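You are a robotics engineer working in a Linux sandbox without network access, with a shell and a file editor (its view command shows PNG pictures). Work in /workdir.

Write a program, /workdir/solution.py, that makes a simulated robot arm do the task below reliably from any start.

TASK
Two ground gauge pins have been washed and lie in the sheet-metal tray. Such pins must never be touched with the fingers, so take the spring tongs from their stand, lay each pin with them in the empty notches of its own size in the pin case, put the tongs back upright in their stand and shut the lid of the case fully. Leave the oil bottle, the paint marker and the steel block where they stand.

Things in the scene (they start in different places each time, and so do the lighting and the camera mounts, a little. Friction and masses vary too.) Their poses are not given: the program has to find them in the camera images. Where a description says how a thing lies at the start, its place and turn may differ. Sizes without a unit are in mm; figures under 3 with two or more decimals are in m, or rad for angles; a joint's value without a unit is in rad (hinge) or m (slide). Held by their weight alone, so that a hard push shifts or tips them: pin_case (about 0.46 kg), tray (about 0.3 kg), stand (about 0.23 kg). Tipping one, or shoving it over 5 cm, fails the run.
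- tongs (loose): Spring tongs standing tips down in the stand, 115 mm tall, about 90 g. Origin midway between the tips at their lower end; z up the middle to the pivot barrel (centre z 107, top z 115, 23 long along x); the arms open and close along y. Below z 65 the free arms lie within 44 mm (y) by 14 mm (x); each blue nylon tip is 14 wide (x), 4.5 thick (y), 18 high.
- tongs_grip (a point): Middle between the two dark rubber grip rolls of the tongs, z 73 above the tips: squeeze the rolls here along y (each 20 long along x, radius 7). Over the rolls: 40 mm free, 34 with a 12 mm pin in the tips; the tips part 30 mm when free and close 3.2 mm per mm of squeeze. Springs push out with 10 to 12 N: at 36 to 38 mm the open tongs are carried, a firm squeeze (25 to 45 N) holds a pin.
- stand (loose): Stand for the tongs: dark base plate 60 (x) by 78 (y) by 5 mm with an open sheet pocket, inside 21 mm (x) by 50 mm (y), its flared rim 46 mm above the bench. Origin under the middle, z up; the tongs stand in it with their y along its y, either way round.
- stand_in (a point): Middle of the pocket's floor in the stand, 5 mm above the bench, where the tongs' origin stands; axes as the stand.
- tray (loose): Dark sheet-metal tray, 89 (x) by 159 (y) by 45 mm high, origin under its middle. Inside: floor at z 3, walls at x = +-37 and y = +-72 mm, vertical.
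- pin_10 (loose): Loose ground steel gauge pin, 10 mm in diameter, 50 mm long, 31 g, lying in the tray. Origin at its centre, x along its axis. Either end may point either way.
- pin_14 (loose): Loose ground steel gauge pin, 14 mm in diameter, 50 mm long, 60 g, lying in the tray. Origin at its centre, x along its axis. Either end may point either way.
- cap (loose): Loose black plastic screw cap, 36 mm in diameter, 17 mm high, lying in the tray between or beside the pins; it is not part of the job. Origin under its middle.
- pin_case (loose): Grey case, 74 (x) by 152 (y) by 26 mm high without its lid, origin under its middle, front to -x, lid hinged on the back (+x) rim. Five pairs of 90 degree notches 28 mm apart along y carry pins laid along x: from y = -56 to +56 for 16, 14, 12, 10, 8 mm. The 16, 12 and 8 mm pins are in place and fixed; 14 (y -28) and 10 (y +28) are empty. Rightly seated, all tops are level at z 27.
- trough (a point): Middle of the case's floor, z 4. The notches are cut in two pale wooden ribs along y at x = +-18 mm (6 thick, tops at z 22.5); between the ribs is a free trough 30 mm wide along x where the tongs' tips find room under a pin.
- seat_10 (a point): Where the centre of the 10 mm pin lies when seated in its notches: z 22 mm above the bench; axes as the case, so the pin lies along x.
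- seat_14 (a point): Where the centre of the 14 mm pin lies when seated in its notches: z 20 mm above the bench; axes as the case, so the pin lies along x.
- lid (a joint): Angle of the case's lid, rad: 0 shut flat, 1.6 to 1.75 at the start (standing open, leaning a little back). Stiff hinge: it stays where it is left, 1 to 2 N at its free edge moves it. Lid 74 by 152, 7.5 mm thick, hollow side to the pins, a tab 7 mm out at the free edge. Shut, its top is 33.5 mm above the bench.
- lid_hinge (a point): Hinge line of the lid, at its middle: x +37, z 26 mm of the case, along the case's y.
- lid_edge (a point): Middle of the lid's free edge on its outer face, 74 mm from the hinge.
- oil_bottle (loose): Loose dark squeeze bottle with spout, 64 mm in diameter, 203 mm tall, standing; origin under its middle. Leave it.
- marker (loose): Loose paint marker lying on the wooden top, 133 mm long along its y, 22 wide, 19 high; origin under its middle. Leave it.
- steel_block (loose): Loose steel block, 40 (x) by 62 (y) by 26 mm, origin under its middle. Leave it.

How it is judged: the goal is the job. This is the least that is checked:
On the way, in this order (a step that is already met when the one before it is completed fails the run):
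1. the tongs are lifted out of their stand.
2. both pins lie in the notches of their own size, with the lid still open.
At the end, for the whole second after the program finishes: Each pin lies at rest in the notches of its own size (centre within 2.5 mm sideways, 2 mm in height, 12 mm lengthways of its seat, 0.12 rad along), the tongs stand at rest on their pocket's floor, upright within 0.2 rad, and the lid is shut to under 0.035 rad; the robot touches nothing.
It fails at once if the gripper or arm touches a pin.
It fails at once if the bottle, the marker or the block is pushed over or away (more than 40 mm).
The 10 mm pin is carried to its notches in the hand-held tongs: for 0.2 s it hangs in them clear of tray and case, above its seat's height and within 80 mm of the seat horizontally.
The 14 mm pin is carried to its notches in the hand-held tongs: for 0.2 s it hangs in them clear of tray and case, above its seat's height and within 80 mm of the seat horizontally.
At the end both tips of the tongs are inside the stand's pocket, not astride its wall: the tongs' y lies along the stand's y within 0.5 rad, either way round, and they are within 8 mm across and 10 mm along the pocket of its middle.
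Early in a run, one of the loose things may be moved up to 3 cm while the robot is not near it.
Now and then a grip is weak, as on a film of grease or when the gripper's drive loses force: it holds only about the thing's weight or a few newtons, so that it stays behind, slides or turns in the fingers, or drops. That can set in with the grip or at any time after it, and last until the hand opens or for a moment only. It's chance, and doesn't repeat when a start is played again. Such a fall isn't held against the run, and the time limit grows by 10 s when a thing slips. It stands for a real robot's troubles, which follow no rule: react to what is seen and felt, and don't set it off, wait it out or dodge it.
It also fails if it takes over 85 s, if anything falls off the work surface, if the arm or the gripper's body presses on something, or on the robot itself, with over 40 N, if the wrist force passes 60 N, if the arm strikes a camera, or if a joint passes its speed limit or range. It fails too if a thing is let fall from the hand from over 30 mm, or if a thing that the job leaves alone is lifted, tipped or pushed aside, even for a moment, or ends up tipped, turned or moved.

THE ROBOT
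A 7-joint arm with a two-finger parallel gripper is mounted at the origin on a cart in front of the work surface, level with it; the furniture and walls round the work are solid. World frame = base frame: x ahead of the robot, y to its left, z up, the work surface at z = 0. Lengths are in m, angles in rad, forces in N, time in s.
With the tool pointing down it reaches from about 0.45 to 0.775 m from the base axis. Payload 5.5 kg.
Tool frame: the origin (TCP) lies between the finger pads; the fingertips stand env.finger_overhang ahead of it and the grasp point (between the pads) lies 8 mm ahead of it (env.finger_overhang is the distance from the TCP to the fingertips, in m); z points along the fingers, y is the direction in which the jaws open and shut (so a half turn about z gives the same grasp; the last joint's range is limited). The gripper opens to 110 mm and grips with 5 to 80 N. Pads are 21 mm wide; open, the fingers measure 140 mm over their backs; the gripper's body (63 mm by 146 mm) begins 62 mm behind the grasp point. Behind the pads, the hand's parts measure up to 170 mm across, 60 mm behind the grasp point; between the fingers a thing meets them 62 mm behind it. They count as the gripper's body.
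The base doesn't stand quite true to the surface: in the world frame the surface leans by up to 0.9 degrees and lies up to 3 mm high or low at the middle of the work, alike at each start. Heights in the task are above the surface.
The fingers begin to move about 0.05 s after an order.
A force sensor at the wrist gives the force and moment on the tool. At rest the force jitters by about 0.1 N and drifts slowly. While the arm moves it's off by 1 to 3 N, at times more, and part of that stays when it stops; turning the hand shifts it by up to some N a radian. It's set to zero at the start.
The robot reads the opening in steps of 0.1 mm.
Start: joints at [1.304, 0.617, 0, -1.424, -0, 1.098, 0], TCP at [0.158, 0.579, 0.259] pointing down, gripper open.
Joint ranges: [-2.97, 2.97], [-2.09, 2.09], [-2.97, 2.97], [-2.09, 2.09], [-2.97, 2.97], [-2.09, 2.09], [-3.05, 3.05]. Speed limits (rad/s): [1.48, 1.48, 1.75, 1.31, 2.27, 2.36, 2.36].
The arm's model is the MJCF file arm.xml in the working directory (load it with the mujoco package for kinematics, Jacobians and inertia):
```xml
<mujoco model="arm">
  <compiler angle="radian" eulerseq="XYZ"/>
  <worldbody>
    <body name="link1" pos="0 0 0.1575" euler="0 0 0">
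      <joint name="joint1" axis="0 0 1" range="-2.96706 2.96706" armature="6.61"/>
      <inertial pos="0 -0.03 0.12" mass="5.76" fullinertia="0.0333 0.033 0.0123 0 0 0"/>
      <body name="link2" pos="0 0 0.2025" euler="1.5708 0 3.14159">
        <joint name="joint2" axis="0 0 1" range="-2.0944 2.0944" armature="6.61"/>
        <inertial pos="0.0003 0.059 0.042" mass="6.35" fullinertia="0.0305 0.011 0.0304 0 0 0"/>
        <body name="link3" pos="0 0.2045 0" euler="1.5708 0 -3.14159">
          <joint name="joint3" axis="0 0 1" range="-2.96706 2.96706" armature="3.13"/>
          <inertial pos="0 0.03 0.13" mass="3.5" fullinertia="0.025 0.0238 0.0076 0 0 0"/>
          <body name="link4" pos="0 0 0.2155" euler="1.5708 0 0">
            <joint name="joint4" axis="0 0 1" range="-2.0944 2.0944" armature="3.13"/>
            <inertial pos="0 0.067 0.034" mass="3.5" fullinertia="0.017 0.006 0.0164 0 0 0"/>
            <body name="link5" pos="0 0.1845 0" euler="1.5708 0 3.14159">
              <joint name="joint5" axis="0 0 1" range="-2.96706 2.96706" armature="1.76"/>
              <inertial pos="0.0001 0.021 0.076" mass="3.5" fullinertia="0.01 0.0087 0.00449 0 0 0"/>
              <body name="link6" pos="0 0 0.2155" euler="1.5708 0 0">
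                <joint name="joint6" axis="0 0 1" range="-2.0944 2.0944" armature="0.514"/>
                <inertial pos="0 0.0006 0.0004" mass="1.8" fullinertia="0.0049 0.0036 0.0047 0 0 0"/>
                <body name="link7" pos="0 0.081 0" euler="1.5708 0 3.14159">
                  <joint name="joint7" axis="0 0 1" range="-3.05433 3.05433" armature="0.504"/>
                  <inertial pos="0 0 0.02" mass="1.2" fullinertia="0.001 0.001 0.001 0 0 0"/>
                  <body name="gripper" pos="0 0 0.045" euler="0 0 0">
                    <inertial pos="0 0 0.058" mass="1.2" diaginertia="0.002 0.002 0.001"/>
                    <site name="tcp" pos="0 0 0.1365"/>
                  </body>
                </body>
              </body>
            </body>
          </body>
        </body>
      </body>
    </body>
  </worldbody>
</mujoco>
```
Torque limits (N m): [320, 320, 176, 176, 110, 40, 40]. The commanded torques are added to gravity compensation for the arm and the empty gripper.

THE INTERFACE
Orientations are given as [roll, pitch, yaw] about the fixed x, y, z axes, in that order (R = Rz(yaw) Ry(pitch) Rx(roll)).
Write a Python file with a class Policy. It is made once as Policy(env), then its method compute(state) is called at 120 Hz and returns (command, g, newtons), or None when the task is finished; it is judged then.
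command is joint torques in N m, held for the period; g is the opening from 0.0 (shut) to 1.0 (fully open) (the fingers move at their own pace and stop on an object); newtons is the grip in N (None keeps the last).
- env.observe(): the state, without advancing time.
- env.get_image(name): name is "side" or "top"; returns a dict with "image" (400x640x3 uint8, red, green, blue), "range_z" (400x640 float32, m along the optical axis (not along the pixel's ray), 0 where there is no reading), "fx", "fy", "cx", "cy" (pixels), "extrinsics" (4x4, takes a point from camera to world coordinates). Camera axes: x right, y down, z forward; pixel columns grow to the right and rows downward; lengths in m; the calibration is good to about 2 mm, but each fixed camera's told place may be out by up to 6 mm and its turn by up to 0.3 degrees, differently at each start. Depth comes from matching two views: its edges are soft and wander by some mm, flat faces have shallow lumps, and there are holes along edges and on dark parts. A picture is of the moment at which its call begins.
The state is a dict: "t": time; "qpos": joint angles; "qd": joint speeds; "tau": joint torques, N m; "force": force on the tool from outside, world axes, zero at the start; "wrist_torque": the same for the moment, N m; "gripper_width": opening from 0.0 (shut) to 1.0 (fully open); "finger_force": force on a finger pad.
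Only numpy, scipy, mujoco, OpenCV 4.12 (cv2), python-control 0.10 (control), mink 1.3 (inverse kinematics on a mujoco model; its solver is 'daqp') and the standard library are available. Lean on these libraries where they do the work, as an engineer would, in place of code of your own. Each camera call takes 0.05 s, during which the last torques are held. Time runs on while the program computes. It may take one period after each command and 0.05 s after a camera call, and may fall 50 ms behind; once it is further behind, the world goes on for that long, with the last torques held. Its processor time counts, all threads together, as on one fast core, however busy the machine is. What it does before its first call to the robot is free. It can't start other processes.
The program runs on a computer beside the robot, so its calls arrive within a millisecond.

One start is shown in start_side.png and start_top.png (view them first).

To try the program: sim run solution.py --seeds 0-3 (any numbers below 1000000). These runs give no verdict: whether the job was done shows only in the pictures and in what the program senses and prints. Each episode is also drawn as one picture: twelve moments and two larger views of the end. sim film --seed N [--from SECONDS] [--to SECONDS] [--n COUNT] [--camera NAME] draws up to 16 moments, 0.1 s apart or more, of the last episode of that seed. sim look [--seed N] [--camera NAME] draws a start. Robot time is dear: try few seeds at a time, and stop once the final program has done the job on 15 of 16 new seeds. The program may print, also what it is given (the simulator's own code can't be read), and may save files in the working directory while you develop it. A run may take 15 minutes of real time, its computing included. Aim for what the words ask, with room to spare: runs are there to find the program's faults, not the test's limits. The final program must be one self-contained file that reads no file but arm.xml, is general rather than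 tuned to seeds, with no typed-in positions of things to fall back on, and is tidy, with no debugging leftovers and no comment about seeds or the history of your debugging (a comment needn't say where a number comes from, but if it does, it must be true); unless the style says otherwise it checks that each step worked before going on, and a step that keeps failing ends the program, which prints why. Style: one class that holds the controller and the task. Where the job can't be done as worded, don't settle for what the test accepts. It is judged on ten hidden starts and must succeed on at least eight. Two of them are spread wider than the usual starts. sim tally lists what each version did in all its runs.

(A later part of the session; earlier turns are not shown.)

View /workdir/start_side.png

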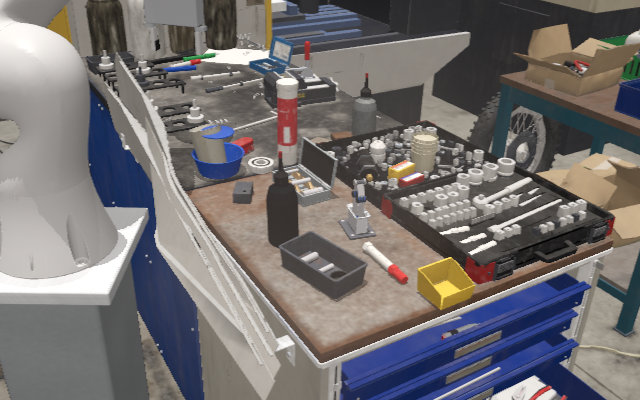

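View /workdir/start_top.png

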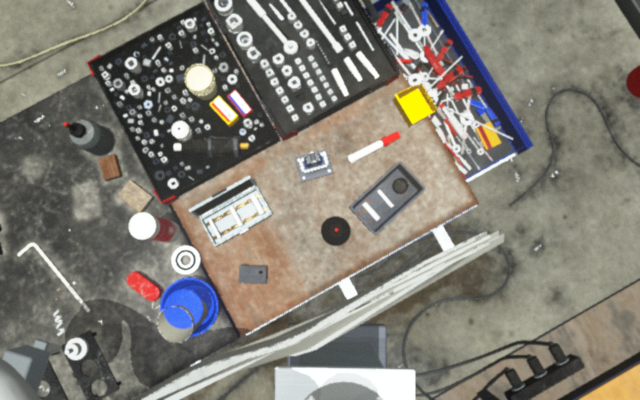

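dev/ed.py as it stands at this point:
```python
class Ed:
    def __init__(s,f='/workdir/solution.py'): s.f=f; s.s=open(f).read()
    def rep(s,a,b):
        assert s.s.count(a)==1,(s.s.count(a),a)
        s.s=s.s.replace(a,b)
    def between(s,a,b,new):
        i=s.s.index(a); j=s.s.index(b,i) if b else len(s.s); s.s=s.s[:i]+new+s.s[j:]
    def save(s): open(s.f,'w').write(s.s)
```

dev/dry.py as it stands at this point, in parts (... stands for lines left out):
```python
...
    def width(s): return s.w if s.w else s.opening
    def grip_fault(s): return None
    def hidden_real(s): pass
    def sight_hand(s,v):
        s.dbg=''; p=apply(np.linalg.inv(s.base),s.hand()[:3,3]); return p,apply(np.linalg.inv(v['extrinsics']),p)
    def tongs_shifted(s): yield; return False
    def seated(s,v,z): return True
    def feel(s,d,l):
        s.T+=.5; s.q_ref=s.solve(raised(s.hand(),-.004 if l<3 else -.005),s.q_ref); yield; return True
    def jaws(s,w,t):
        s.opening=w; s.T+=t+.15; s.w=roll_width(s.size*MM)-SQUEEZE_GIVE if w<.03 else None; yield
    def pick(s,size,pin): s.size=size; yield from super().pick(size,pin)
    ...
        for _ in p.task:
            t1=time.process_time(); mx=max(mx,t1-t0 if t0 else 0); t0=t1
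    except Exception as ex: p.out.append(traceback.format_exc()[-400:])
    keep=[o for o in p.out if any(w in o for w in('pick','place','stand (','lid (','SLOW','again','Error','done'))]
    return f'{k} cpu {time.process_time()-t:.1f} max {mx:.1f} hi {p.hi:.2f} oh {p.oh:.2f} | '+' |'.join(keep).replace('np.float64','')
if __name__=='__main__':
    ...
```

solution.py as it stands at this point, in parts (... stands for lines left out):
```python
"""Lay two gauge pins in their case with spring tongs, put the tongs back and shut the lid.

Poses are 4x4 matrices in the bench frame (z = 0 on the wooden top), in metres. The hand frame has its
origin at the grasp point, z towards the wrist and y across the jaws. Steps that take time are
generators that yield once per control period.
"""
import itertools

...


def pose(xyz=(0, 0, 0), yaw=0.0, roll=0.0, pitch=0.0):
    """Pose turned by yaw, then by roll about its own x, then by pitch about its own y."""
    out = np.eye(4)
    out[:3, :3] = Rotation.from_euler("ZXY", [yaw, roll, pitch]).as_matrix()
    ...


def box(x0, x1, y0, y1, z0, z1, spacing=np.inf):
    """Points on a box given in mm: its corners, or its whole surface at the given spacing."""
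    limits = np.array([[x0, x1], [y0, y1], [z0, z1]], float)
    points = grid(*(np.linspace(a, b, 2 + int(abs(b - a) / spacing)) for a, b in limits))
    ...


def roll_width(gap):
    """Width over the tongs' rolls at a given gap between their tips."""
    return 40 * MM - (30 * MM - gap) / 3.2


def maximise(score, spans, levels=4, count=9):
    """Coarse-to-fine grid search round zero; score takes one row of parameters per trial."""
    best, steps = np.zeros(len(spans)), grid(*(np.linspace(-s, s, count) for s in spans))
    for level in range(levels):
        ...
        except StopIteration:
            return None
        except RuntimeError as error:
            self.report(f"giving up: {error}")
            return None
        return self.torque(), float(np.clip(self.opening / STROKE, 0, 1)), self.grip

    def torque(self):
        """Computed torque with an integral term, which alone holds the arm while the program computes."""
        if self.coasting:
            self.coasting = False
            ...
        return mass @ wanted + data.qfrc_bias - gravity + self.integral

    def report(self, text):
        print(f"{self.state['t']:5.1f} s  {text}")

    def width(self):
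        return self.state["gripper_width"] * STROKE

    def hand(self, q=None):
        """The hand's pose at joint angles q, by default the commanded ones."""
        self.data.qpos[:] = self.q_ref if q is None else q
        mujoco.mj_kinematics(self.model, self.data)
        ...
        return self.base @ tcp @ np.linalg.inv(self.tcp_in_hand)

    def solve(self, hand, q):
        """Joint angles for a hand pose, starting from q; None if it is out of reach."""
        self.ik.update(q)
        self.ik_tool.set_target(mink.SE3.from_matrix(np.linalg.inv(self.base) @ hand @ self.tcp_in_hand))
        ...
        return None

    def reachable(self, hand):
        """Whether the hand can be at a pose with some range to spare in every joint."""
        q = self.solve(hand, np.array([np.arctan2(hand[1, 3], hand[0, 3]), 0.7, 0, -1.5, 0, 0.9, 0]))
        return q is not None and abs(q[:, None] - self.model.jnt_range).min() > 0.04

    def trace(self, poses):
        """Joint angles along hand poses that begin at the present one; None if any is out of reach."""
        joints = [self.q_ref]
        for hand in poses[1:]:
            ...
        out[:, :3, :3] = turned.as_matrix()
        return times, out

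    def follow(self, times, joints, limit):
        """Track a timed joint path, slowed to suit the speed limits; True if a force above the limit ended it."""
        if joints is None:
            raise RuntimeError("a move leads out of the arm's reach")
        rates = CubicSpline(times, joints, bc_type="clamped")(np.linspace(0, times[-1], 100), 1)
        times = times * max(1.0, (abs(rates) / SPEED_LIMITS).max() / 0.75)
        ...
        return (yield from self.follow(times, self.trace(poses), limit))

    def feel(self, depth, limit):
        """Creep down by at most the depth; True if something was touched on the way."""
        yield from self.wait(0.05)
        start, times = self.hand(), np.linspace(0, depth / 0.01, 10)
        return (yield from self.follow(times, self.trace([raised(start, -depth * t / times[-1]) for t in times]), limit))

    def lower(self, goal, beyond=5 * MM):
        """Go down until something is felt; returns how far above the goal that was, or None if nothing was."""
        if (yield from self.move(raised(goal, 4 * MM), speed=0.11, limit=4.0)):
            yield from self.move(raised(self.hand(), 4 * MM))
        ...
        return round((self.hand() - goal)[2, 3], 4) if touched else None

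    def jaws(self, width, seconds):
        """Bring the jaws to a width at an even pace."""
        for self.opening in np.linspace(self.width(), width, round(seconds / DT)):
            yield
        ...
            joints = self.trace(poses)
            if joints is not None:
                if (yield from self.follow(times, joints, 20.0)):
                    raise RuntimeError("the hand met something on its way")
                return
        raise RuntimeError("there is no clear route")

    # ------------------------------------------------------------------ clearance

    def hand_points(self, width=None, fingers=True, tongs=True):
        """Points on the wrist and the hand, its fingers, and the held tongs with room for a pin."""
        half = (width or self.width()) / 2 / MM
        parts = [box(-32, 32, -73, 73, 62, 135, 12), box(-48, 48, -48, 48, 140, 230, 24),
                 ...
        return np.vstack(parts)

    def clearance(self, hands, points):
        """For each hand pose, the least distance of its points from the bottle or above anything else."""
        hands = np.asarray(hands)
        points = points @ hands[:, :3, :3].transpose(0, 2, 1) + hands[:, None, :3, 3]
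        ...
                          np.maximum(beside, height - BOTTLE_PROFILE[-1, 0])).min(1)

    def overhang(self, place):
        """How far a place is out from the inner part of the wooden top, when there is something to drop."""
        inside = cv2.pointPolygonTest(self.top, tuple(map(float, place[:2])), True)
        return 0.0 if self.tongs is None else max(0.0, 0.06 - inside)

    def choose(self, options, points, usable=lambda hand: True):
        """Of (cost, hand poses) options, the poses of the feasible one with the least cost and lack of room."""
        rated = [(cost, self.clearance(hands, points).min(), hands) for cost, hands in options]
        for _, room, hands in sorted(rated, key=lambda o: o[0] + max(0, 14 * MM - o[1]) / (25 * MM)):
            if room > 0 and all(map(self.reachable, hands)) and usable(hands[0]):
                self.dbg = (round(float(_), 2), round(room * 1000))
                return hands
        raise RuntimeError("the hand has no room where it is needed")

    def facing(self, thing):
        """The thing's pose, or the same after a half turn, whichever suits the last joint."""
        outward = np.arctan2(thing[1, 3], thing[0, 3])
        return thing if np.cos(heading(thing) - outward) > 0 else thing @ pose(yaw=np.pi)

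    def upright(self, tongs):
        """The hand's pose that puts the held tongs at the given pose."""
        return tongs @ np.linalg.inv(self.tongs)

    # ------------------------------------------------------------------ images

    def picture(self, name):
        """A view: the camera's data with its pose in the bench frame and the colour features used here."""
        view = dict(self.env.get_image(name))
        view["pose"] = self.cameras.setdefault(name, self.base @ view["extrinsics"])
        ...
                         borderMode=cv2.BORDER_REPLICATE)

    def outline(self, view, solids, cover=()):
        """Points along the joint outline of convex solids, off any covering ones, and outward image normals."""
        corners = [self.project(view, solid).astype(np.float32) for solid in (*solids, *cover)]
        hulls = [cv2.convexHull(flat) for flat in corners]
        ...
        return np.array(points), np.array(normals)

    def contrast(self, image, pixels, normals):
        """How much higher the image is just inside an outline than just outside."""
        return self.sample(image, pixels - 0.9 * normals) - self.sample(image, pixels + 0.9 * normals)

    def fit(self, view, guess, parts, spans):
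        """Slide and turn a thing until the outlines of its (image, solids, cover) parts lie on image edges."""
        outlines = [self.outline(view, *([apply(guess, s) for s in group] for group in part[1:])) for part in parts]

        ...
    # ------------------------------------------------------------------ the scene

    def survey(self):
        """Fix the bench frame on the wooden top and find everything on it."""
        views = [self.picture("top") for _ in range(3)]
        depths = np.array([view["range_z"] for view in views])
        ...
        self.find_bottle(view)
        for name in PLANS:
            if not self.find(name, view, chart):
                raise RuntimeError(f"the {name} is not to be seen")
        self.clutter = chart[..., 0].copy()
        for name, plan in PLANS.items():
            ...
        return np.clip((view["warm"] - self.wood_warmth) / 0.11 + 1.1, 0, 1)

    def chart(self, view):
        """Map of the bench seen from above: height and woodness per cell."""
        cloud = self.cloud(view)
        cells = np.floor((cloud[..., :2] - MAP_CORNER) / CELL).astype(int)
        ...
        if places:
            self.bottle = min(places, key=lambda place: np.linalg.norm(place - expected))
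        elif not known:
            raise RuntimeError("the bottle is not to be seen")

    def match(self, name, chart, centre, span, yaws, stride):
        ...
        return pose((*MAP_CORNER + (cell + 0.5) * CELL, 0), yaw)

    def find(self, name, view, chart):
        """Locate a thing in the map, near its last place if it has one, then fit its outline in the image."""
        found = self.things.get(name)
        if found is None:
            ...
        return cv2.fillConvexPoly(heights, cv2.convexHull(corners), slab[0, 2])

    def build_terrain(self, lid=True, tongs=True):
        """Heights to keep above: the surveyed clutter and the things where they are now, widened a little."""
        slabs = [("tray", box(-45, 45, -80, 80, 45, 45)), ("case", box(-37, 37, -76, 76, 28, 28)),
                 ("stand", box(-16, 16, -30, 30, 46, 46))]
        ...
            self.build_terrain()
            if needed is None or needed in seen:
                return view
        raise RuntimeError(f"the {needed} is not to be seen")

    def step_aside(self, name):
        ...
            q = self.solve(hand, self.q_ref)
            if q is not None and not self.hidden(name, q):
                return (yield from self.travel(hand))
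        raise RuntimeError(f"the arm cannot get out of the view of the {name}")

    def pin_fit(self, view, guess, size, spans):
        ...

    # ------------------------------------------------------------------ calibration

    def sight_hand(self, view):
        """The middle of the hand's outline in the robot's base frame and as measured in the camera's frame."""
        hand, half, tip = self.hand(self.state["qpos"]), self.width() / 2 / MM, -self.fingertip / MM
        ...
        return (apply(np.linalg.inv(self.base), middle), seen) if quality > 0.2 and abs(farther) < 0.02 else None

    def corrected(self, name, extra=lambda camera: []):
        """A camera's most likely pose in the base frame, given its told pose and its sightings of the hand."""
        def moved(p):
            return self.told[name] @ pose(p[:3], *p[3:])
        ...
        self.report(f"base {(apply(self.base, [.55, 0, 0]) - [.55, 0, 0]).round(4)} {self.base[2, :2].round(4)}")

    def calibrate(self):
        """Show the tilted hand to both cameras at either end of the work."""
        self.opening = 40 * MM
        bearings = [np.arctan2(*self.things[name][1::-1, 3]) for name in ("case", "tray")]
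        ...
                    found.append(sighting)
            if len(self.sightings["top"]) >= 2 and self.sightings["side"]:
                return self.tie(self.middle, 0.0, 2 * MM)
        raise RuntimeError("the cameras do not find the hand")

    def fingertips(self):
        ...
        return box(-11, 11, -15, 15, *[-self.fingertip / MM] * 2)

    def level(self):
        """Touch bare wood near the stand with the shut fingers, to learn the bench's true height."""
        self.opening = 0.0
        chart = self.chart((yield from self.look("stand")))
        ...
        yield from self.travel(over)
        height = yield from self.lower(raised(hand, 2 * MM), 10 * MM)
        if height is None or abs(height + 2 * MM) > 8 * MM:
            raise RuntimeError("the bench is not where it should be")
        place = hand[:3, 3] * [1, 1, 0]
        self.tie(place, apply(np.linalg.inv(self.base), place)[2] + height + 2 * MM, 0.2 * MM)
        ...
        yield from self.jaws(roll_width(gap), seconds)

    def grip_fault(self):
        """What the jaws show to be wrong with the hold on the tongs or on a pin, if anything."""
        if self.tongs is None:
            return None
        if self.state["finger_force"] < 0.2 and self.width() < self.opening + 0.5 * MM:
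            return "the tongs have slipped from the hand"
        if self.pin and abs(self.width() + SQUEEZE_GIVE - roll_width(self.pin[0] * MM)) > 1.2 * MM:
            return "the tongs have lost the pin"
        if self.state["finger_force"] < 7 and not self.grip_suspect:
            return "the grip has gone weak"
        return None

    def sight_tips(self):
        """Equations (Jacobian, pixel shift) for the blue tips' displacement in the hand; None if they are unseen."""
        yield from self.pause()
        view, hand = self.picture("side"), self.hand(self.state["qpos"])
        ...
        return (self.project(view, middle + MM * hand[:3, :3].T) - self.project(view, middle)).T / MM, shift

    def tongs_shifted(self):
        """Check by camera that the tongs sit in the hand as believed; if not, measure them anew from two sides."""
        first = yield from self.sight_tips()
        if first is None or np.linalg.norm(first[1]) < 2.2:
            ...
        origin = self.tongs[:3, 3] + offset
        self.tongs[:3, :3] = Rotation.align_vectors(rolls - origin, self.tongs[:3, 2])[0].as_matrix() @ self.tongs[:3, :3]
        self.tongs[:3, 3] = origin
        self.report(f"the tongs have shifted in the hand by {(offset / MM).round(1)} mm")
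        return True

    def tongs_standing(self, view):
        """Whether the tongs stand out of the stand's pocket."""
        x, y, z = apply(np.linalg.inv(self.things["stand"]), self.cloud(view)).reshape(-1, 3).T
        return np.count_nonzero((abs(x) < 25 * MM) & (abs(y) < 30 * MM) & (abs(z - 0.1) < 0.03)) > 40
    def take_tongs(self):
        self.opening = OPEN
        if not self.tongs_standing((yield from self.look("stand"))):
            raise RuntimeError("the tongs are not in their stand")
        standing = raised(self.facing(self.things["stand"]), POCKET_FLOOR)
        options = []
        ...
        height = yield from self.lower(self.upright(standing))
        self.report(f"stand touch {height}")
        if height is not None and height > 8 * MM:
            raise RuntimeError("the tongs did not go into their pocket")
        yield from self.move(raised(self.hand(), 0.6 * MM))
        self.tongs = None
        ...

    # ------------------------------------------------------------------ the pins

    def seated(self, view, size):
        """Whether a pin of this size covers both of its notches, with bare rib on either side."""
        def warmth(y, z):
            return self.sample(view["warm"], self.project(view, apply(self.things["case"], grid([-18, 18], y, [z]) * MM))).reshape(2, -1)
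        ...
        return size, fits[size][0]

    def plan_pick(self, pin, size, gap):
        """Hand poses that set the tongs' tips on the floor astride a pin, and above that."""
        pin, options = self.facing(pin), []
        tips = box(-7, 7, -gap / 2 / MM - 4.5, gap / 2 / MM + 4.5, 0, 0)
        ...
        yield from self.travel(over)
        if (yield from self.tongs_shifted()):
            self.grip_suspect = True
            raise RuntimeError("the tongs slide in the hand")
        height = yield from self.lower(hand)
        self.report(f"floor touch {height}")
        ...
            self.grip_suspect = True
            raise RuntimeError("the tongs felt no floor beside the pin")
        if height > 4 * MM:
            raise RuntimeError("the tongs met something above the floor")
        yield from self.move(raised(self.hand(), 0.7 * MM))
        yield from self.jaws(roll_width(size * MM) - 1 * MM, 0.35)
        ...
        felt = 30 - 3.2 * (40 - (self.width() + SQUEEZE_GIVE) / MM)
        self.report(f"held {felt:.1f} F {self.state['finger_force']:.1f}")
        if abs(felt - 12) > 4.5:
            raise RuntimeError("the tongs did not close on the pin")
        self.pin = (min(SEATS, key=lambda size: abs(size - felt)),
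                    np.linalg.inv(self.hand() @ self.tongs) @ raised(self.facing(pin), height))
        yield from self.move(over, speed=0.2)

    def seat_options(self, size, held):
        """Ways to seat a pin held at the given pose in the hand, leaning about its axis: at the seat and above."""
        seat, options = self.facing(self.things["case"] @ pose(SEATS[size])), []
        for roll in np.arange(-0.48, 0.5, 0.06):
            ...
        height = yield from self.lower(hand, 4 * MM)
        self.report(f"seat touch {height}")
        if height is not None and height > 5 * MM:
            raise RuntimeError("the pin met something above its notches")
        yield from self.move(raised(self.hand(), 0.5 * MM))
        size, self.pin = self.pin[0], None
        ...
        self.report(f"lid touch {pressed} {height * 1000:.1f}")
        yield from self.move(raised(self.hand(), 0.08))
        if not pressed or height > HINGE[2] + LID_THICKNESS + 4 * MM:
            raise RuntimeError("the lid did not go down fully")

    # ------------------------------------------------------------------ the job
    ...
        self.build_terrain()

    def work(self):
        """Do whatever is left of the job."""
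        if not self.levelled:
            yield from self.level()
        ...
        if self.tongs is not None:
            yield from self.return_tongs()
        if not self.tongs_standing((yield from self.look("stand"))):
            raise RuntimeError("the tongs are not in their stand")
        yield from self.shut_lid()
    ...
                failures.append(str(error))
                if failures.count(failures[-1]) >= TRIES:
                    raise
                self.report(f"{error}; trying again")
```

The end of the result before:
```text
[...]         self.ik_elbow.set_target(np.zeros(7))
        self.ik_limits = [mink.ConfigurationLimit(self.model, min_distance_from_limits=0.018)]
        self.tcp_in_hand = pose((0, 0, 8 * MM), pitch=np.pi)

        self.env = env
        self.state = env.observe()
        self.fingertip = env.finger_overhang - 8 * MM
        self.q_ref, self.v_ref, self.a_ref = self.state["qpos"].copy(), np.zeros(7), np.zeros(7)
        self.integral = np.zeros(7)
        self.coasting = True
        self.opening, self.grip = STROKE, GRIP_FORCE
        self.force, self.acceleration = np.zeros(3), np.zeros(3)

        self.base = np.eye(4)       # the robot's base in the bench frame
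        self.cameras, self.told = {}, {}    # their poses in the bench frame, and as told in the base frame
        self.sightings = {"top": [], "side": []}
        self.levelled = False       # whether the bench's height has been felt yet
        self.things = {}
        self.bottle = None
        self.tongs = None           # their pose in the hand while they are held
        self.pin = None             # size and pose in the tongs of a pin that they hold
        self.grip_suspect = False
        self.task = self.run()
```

```bash
cd /workdir; cp solution.py dev/v1.py; cat > solution.py <<'E'
"""Lay two gauge pins in their case with spring tongs, put the tongs back and shut the lid.

Poses are 4x4 matrices in the bench frame (z = 0 on the wooden top), in metres. The hand frame has its
origin at the grasp point, z towards the wrist and y across the jaws. Steps that take time are generators
that yield once per control period; a step that fails raises RuntimeError and is tried again.
"""
import itertools

import cv2
import mink
import mujoco
import numpy as np
from scipy.interpolate import CubicSpline
from scipy.optimize import least_squares
from scipy.spatial.transform import Rotation

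MM = 1e-3
DT = 1 / 120
TRIES = 3

SPEED_LIMITS = np.array([1.48, 1.48, 1.75, 1.31, 2.27, 2.36, 2.36])
BANDWIDTH = 24.0                # of the joint servo, rad/s
SENSED_MASS = 2.5               # beyond the wrist's force sensor, kg
STROKE = 110 * MM
GRIP_FORCE = 40.0

ROLL_HEIGHT = 73 * MM           # of the grip rolls above the tongs' tips
ROLL_DEPTH = 3 * MM             # of the grip rolls behind the grasp point
JAWS_CLEAR = 56 * MM            # opening with which the jaws pass over the tongs
JAWS_SQUEEZE = 27 * MM          # narrower than the shut tongs, so the full grip force acts
SQUEEZE_GIVE = 1.8 * MM         # by which the tongs yield to that force
CARRY_GAP = 20 * MM             # between the tips of the empty tongs
PICK_ROLLS = (0, 0.07, -0.07, 0.14, -0.14, 0.2, -0.2)       # leans of the tongs about a pin
PICK_PITCHES = (0, 0.12, -0.12, 0.24, -0.24)                # and along it

POCKET_FLOOR = 5 * MM
TRAY_FLOOR = 3 * MM
SEATS = {10: (0, 28 * MM, 22 * MM), 14: (0, -28 * MM, 20 * MM)}     # in the case, by the pin's diameter in mm
HINGE = np.array([37, 0, 26]) * MM
LID_THICKNESS = 7.5 * MM
BOTTLE_HEIGHTS = np.array([0, 125, 140, 158, 170, 205]) * MM
BOTTLE_RADII = np.array([32, 32, 18, 16, 9, 5]) * MM

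CELL = 4 * MM                   # of the map of the bench
MAP_CORNER = np.array([-0.1, -0.8])
MAP_SHAPE = (275, 400)
# How things look in the map: rectangles (x0, x1, y0, y1, height, is wood) in mm, later ones on top.
PLANS = {
    "case": [(-49, 37, -84, 84, 0, 1), (-37, 37, -76, 76, 18, 0), (37, 54, -76, 76, 80, 0)],
    "tray": [(-54, 54, -89, 89, 0, 1), (-44, 44, -79, 79, 32, 0), (-34, 34, -69, 69, 7, 0)],
    "stand": [(-42, 42, -51, 51, 0, 1), (-30, 30, -39, 39, 8, 0), (-16, 16, -30, 30, 45, 0),
              (-10, 10, -18, 18, 75, 0)],
}


def pose(xyz=(0, 0, 0), yaw=0.0, roll=0.0, pitch=0.0):
    """Pose turned by yaw, then by roll about its own x, then by pitch about its own y."""
    out = np.eye(4)
    if yaw or roll or pitch:
        out[:3, :3] = Rotation.from_euler("ZXY", [yaw, roll, pitch]).as_matrix()
    out[:3, 3] = xyz
    return out


def apply(transform, points):
    return np.asarray(points) @ transform[:3, :3].T + transform[:3, 3]


def heading(transform):
    return np.arctan2(transform[1, 0], transform[0, 0])


def bearing(transform):
    return np.arctan2(transform[1, 3], transform[0, 3])


def raised(transform, height):
    return pose((0, 0, height)) @ transform


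def grid(*axes):
    return np.array(np.meshgrid(*axes, indexing="ij")).reshape(len(axes), -1).T


def box(x0, x1, y0, y1, z0, z1, spacing=np.inf):
    """Points on a box given in mm: its corners, or its whole surface at the given spacing."""
    limits = np.array([[x0, x1], [y0, y1], [z0, z1]], float)
    points = grid(*(np.linspace(a, b, 2 + int(abs(b - a) / spacing)) for a, b in limits))
    return points[(points[:, :, None] == limits).any((1, 2))] * MM


def ring(radius, z):
    """Points on a level circle given in mm."""
    angles = np.linspace(0, 2 * np.pi, 16, endpoint=False)
    return np.c_[radius * np.cos(angles), radius * np.sin(angles), np.full(16, z)] * MM


def cells(points):
    """Row and column indices of the map at some places."""
    index = np.floor((np.asarray(points)[..., :2] - MAP_CORNER) / CELL).astype(int)
    return tuple(np.moveaxis(np.clip(index, 0, np.array(MAP_SHAPE) - 1), -1, 0))


def paint(layer, points, value):
    """Fill the convex hull of some places in a layer of the map."""
    return cv2.fillConvexPoly(layer, cv2.convexHull(np.int32(cells(points)[::-1]).T.copy()), value)


def roll_width(gap):
    """Width over the tongs' rolls at a given gap between their tips."""
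    return 40 * MM - (30 * MM - gap) / 3.2


def tip_gap(width):
    """Gap between the tongs' tips at a given width over their rolls."""
    return 30 * MM - 3.2 * (40 * MM - width)


def maximise(score, spans, count):
    """Coarse-to-fine grid search round zero; score takes one row of parameters per trial."""
    best, steps = np.zeros(len(spans)), grid(*(np.linspace(-span, span, count) for span in spans))
    for level in range(3):
        trials = best + steps / 3 ** level
        scores = score(trials)
        best = trials[scores.argmax()]
    return best, scores.max()


class Policy:
    def __init__(self, env):
        cv2.setNumThreads(1)
        self.model = mujoco.MjModel.from_xml_path("arm.xml")
        self.model.jnt_range[5, 0] = 0.12       # keeps the wrist off its singularity
        self.data = mujoco.MjData(self.model)
        self.ik = mink.Configuration(self.model)
        self.ik_tool = mink.FrameTask("tcp", "site", 1.0, 0.3)
        self.ik_elbow = mink.PostureTask(self.model, [0, 0, 1.0, 0, 0, 0, 0])
        self.ik_elbow.set_target(np.zeros(7))
        self.ik_limits = [mink.ConfigurationLimit(self.model, min_distance_from_limits=0.018)]
        self.tcp_in_hand = pose((0, 0, 8 * MM), pitch=np.pi)

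        self.env = env
        self.state = env.observe()
        self.finger_end = 8 - env.finger_overhang / MM      # z in the hand frame, mm
        self.fingertips = box(-11, 11, -15, 15, self.finger_end, self.finger_end)       # when shut
        self.q_ref, self.v_ref, self.a_ref = self.state["qpos"].copy(), np.zeros(7), np.zeros(7)
        self.integral, self.coasting = np.zeros(7), False
        self.force, self.acceleration = np.zeros(3), np.zeros(3)
        self.opening = STROKE

        self.base = np.eye(4)                   # the robot's base in the bench frame
        self.cameras, self.told = {}, {}        # their poses in the bench frame, and as told in the base frame
        self.sightings = {"top": [], "side": []}
        self.grey = self.wood = None            # warmth of colourless things and of the wood
        self.middle = self.top = None           # of the wooden top: its middle and its outline
        self.clutter = self.terrain = None      # height maps
        self.things, self.bottle = {}, None

        self.tongs = None                       # their pose in the hand while they are held
        self.pin = None                         # size and pose in the tongs of a pin that they hold
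        self.missing = set(SEATS)               # sizes not yet in the case
        self.levelled = self.grip_suspect = self.lid_pushed = False
        self.failures = []
        self.task = self.run()

    # ------------------------------------------------------------------ control

    def compute(self, state):
        self.state = state
        self.force += 0.5 * (state["force"] + SENSED_MASS * self.acceleration - self.force)
        try:
            next(self.task)
        except StopIteration:
            return None
        except RuntimeError as error:
            self.report(f"giving up: {error}")
            return None
        return self.torque(), float(self.opening / STROKE), GRIP_FORCE

    def torque(self):
        """Computed torque with an integral term, which alone holds the arm while the program computes."""
        if self.coasting:
            self.coasting = False
            return self.integral.copy()
        data, error = self.data, self.q_ref - self.state["qpos"]
        data.qpos[:], data.qvel[:] = self.state["qpos"], 0
        mujoco.mj_forward(self.model, data)
        gravity = data.qfrc_bias.copy()
        data.qvel[:] = self.v_ref
        mujoco.mj_forward(self.model, data)
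        mass, jacobian = np.zeros((7, 7)), np.zeros((3, 7))
        mujoco.mj_fullM(self.model, data, mass)
        mujoco.mj_jacSite(self.model, data, jacobian, None, 0)
        self.acceleration = jacobian @ self.a_ref
        self.integral += mass @ error * 0.2 * BANDWIDTH ** 3 * DT
        wanted = self.a_ref + BANDWIDTH ** 2 * error + 1.6 * BANDWIDTH * (self.v_ref - self.state["qd"])
        return mass @ wanted + data.qfrc_bias - gravity + self.integral

    def report(self, text):
        print(f"{self.state['t']:5.1f} s  {text}")

    def width(self):
        return self.state["gripper_width"] * STROKE

    def hand(self, q=None):
        """The hand's pose at joint angles q, by default the commanded ones."""
        self.data.qpos[:] = self.q_ref if q is None else q
        mujoco.mj_kinematics(self.model, self.data)
        tcp = pose(self.data.site_xpos[0])
        tcp[:3, :3] = self.data.site_xmat[0].reshape(3, 3)
        return self.base @ tcp @ np.linalg.inv(self.tcp_in_hand)

    def solve(self, hand, q):
        """Joint angles for a hand pose, starting from q; None if it is out of reach."""
        self.ik.update(q)
        self.ik_tool.set_target(mink.SE3.from_matrix(np.linalg.inv(self.base) @ hand @ self.tcp_in_hand))
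        for _ in range(12):
            step = mink.solve_ik(self.ik, [self.ik_tool, self.ik_elbow], 1.0, "daqp", 1e-6, limits=self.ik_limits)
            self.ik.integrate_inplace(step * 0.4 / max(0.4, abs(step).max()), 1.0)
            if abs(self.ik_tool.compute_error(self.ik)).max() < 2e-5:
                return self.ik.q
        return None

    def reachable(self, hand):
        """Whether the hand can be at a pose with some range to spare in every joint."""
        q = self.solve(hand, np.array([bearing(hand), 0.7, 0, -1.5, 0, 0.9, 0]))
        return q is not None and abs(q[:, None] - self.model.jnt_range).min() > 0.04

    def trace(self, poses):
        """Joint angles along hand poses that begin at the present one; None if any is out of reach."""
        joints = [self.q_ref]
        for hand in poses[1:]:
            joints.append(self.solve(hand, joints[-1]))
            if joints[-1] is None:
                return None
        return joints

    # ------------------------------------------------------------------ motion

    def wait(self, seconds):
        for _ in range(round(seconds / DT)):
            yield

    def settle(self, speed):
        for _ in range(30):
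            yield
            if abs(self.state["qd"]).max() < speed:
                break

    def pause(self):
        """Come to rest and leave a steady torque on, for a picture or a long computation."""
        yield from self.settle(0.006)
        self.coasting = True
        yield

    def jaws(self, width, seconds):
        """Bring the jaws to a width at an even pace."""
        for opening in np.linspace(self.width(), width, round(seconds / DT)):
            self.opening = opening
            yield
        yield from self.wait(0.15)

    @staticmethod
    def bow(shift, bulge):
        """Sideways offset at the middle of a leg; short and upright legs stay nearly straight."""
        return np.cross(shift, [0, 0, bulge]) / max(np.linalg.norm(shift[:2]), 0.1)

    def path(self, goals, speed, bulge=0.0):
        """Times and hand poses of a smooth path through the goals, made of overlapping minimum-jerk legs."""
        poses = [self.hand(), *goals]
        legs, start, end = [], 0.0, 0.0
        for a, b in itertools.pairwise(poses):
            shift, turn = b[:3, 3] - a[:3, 3], Rotation.from_matrix(b[:3, :3] @ a[:3, :3].T).as_rotvec()
            bow = self.bow(shift, bulge)
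            length, angle = np.linalg.norm(shift) + 1.5 * np.linalg.norm(bow), np.linalg.norm(turn)
            duration = max(0.1, 1.9 * length / speed, 1.9 * length ** 0.5, 1.1 * angle, 0.9 * angle ** 0.5)
            start = end - 0.4 * min(end - start, duration)
            end = start + duration
            legs.append((start, duration, shift, bow, turn))
        times = np.linspace(0, end, 6 + int(end / 0.07))
        out, turned = np.tile(poses[0], (len(times), 1, 1)), Rotation.from_matrix(poses[0][:3, :3])
        for start, duration, shift, bow, turn in legs:
            u = np.clip((times[:, None] - start) / duration, 0, 1)
            share = u ** 3 * (10 - 15 * u + 6 * u * u)
            out[:, :3, 3] += share * shift + 4 * share * (1 - share) * bow
            turned = Rotation.from_rotvec(share * turn) * turned
        out[:, :3, :3] = turned.as_matrix()
        return times, out

    def follow(self, times, joints, limit):
        """Track a timed joint path, slowed to suit the speed limits; True if a force above the limit ended it."""
        if joints is None:
            raise RuntimeError("a move leads out of the arm's reach")
        rates = CubicSpline(times, joints, bc_type="clamped")(np.linspace(0, times[-1], 100), 1)
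        times = times * max(1.0, (abs(rates) / SPEED_LIMITS).max() / 0.75)
        spline = CubicSpline(times, joints, bc_type="clamped")
        yield from self.settle(0.015)
        tare = np.zeros(3)
        for _ in range(4):
            yield
            tare += self.force / 4
        t, rate, touched, fault = 0.0, 1.0, False, None
        while t < times[-1] and rate > 0:
            touched = touched or np.linalg.norm(self.force - tare) > limit
            fault = fault or self.grip_fault()
            deceleration = 4.0 if touched else 2.0 if fault else 0.0
            braking = min(rate, deceleration * DT / (abs(spline(t, 1)).max() + 1e-9))
            rate -= braking
            self.q_ref, self.v_ref = spline(t), spline(t, 1) * rate
            self.a_ref = spline(t, 2) * rate ** 2 - spline(t, 1) * braking / DT
            yield
            t += DT * rate
        self.q_ref, self.v_ref, self.a_ref = spline(min(t, times[-1])), np.zeros(7), np.zeros(7)
        if fault:
            raise RuntimeError(fault)
        return touched

    def approach(self, *goals, speed, limit):
        """Move through the goals; True if a force above the limit ended the move."""
        times, poses = self.path(goals, speed)
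        return (yield from self.follow(times, self.trace(poses), limit))

    def move(self, *goals, speed=0.3, limit=20.0):
        if (yield from self.approach(*goals, speed=speed, limit=limit)):
            raise RuntimeError("the hand met something unexpected")

    def feel(self, depth, limit):
        """Creep down by at most the depth; True if something was touched on the way."""
        yield from self.wait(0.05)
        start, times = self.hand(), np.linspace(0, depth / 0.01, 10)
        return (yield from self.follow(times, self.trace([raised(start, -0.01 * t) for t in times]), limit))

    def lower(self, goal, doubt=4.5 * MM):
        """Go down until something is felt; returns how far above the goal that was, or None if nothing was."""
        if (yield from self.approach(raised(goal, doubt), speed=0.11, limit=4.0)):
            yield from self.move(raised(self.hand(), 4 * MM))
        touched = yield from self.feel((self.hand() - goal)[2, 3] + doubt, 1.3)
        return (self.hand() - goal)[2, 3] if touched else None

    def travel(self, goal):
        """Go up, across and down to the goal by a low route that keeps clear of everything."""
        yield from self.pause()
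        start, points = self.hand(), self.hand_points()
        ends = np.array([start, goal])
        end_room = self.clearance(ends, points)
        routes = []
        for bulge in (0, 0.05, -0.05, 0.1, -0.1, 0.15, -0.15):
            cost = 0.3 * abs(bulge) + 2 * self.overhang(ends[:, :3, 3].mean(0) + self.bow((goal - start)[:3, 3], bulge))
            routes += [(cost + rise, rise, bulge) for rise in np.arange(0, 0.25, 0.025)]
        for margin, (_, rise, bulge) in itertools.product((20 * MM, 7 * MM), sorted(routes)):
            level = ends[:, 2, 3].max() + rise
            times, poses = self.path([*(raised(end, level - end[2, 3]) for end in ends), goal], 0.6, bulge)
            away = np.linalg.norm(poses[:, None, :2, 3] - ends[:, :2, 3], axis=-1)
            wanted = np.minimum((end_room - 3 * MM + 0.2 * away).min(1), margin)
            joints = self.trace(poses) if (self.clearance(poses, points) >= wanted).all() else None
            if joints is not None:
                if (yield from self.follow(times, joints, 20.0)):
                    raise RuntimeError("the hand met something on its way")
                return
        raise RuntimeError("there is no clear route")

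    # ------------------------------------------------------------------ clearance

    def hand_points(self, width=None, fingers=True, tongs=True):
        """Points on the wrist and the hand, its fingers, and the held tongs with room for a pin."""
        half = (self.width() if width is None else width) / 2 / MM
        parts = [box(-32, 32, -73, 73, 62, 135, 12), box(-48, 48, -48, 48, 140, 230, 24),
                 box(-15, 15, -half - 30, half + 30, 50, 62, 12)]
        if fingers:
            parts.append(box(-12, 12, -half - 15, half + 15, self.finger_end, 50, 14))
        if tongs and self.tongs is not None:
            parts.append(apply(self.tongs, np.vstack([box(-25, 25, -8, 8, 0, 14, 16), box(-7, 7, -19, 19, 0, 60, 16)])))
        return np.vstack(parts)

    def bottle_distance(self, points):
        height = points[..., 2]
        beside = np.linalg.norm(points[..., :2] - self.bottle, axis=-1)
        return np.maximum(beside - np.interp(height, BOTTLE_HEIGHTS, BOTTLE_RADII), height - BOTTLE_HEIGHTS[-1])

    def clearance(self, hands, points):
        """For each hand pose, the least distance of its points from the bottle or above anything else."""
        hands = np.asarray(hands)
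        points = points @ hands[:, :3, :3].transpose(0, 2, 1) + hands[:, None, :3, 3]
        return np.minimum(points[..., 2] - self.terrain[cells(points)], self.bottle_distance(points)).min(1)

    def build_terrain(self, lid=True, tongs=True):
        """Heights to keep above: the surveyed clutter and the things where they are now, widened a little."""
        slabs = [("tray", -45, 45, 80, 45), ("case", -37, 37, 76, 28), ("stand", -16, 16, 30, 46)]
        if lid:
            slabs.append(("case", 39, 58, 76, 108))
        if tongs and self.tongs is None:
            slabs.append(("stand", -12, 12, 20, 120))
        layers = [paint(np.zeros_like(self.clutter), apply(self.things[name], box(x0, x1, -y, y, 0, 0)), height * MM)
                  for name, x0, x1, y, height in slabs]
        widening = cv2.getStructuringElement(cv2.MORPH_ELLIPSE, (5, 5))
        self.terrain = cv2.dilate(np.max([self.clutter, *layers], 0), widening)

    def overhang(self, place):
        """How far a place is out from the inner part of the wooden top, when there is something to drop."""
        inside = cv2.pointPolygonTest(self.top, tuple(map(float, place[:2])), True)
        return 0.0 if self.tongs is None else max(0.0, 0.06 - inside)

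    def choose(self, options, points, usable=lambda hand: True):
        """Of (cost, hand poses) options, the poses of the feasible one with the least cost and lack of room."""
        rated = [(cost, self.clearance(hands, points).min(), hands) for cost, hands in options]
        for _, room, hands in sorted(rated, key=lambda option: option[0] + max(0, 14 - option[1] / MM) / 25):
            if room > 0 and all(map(self.reachable, hands)) and usable(hands[0]):
                return hands
        raise RuntimeError("the hand has no room where it is needed")

    @staticmethod
    def facing(thing):
        """The thing's pose, or the same after a half turn, whichever suits the last joint."""
        return thing if np.cos(heading(thing) - bearing(thing)) > 0 else thing @ pose(yaw=np.pi)

    def holding(self, tongs):
        """The hand's pose that puts the held tongs at the given pose."""
        return tongs @ np.linalg.inv(self.tongs)

    # ------------------------------------------------------------------ images

    def picture(self, name):
        """A view: the camera's data with its pose in the bench frame and the colour features used here."""
        view = dict(self.env.get_image(name))
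        self.told[name] = view["extrinsics"]
        view["pose"] = self.cameras.setdefault(name, self.base @ view["extrinsics"])
        view["colour"] = cv2.GaussianBlur(view["image"].astype(np.float32), (0, 0), 0.6)
        red, green, blue = cv2.split(view["colour"])
        view["warm"] = (red - blue) / (red + green + blue + 30)
        view["bright"] = np.log(blue + 20)
        view["red"] = red - np.maximum(green, blue)
        view["blue"] = blue - np.maximum(red, green)
        return view

    def woodness(self, view):
        """Near 1 on wood and near 0 on grey things, in light and shade alike."""
        return np.clip((view["warm"] - self.grey + 0.01) / (self.wood - self.grey), 0, 1)

    @staticmethod
    def project(view, points):
        local = apply(np.linalg.inv(view["pose"]), points)
        return local[..., :2] / local[..., 2:] * [view["fx"], view["fy"]] + [view["cx"], view["cy"]]

    @staticmethod
    def rays(view, pixels):
        """Directions through pixels in the camera's frame, scaled to unit depth."""
        flat = (pixels - [view["cx"], view["cy"]]) / [view["fx"], view["fy"]]
        return np.concatenate([flat, np.ones_like(flat[..., :1])], -1)

    def cloud(self, view):
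        if "cloud" not in view:
            pixels = np.dstack(np.indices(view["range_z"].shape)[::-1])
            view["cloud"] = apply(view["pose"], self.rays(view, pixels) * view["range_z"][..., None])
        return view["cloud"]

    @staticmethod
    def sample(image, pixels):
        pixels = np.array(pixels, np.float32, ndmin=3)
        return cv2.remap(image, pixels, None, cv2.INTER_LINEAR, borderMode=cv2.BORDER_REPLICATE)

    def probe(self, view, feature, frame, points):
        """A feature of the view at points given in some frame."""
        return self.sample(view[feature], self.project(view, apply(frame, points)))

    def outline(self, view, frame, solids, cover=()):
        """Points along the joint outline of convex solids, off any covering ones, and outward image normals."""
        solids, cover = ([apply(frame, solid) for solid in group] for group in (solids, cover))
        corners = [self.project(view, solid).astype(np.float32) for solid in solids + cover]
        hulls = [cv2.convexHull(flat) for flat in corners]
        points, normals = [], []
        for k, (solid, flat) in enumerate(zip(solids, corners)):
            order = cv2.convexHull(flat, returnPoints=False).ravel()
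            for a, b in zip(order, np.roll(order, -1)):
                edge = flat[b] - flat[a]
                count = int(np.linalg.norm(edge) / 1.3)
                for u in (np.arange(count) + 0.5) / max(count, 1):
                    normal = np.array([edge[1], -edge[0]]) / np.linalg.norm(edge)
                    outside = tuple(map(float, flat[a] + u * edge + normal))
                    if all(cv2.pointPolygonTest(hull, outside, False) < 0 for hull in hulls[:k] + hulls[k + 1:]):
                        points.append(solid[a] + u * (solid[b] - solid[a]))
                        normals.append(normal)
        return np.array(points), np.array(normals)

    def contrast(self, image, pixels, normals):
        """How much higher the image is just inside an outline than just outside."""
        return self.sample(image, pixels - 0.9 * normals) - self.sample(image, pixels + 0.9 * normals)

    def fit(self, view, guess, parts, spans):
        """Slide and turn a thing until the outlines of its (image, solids, cover) parts lie on image edges."""
        outlines = [(image, *self.outline(view, guess, solids, cover)) for image, solids, cover in parts]

        def score(trials):
            contrasts = []
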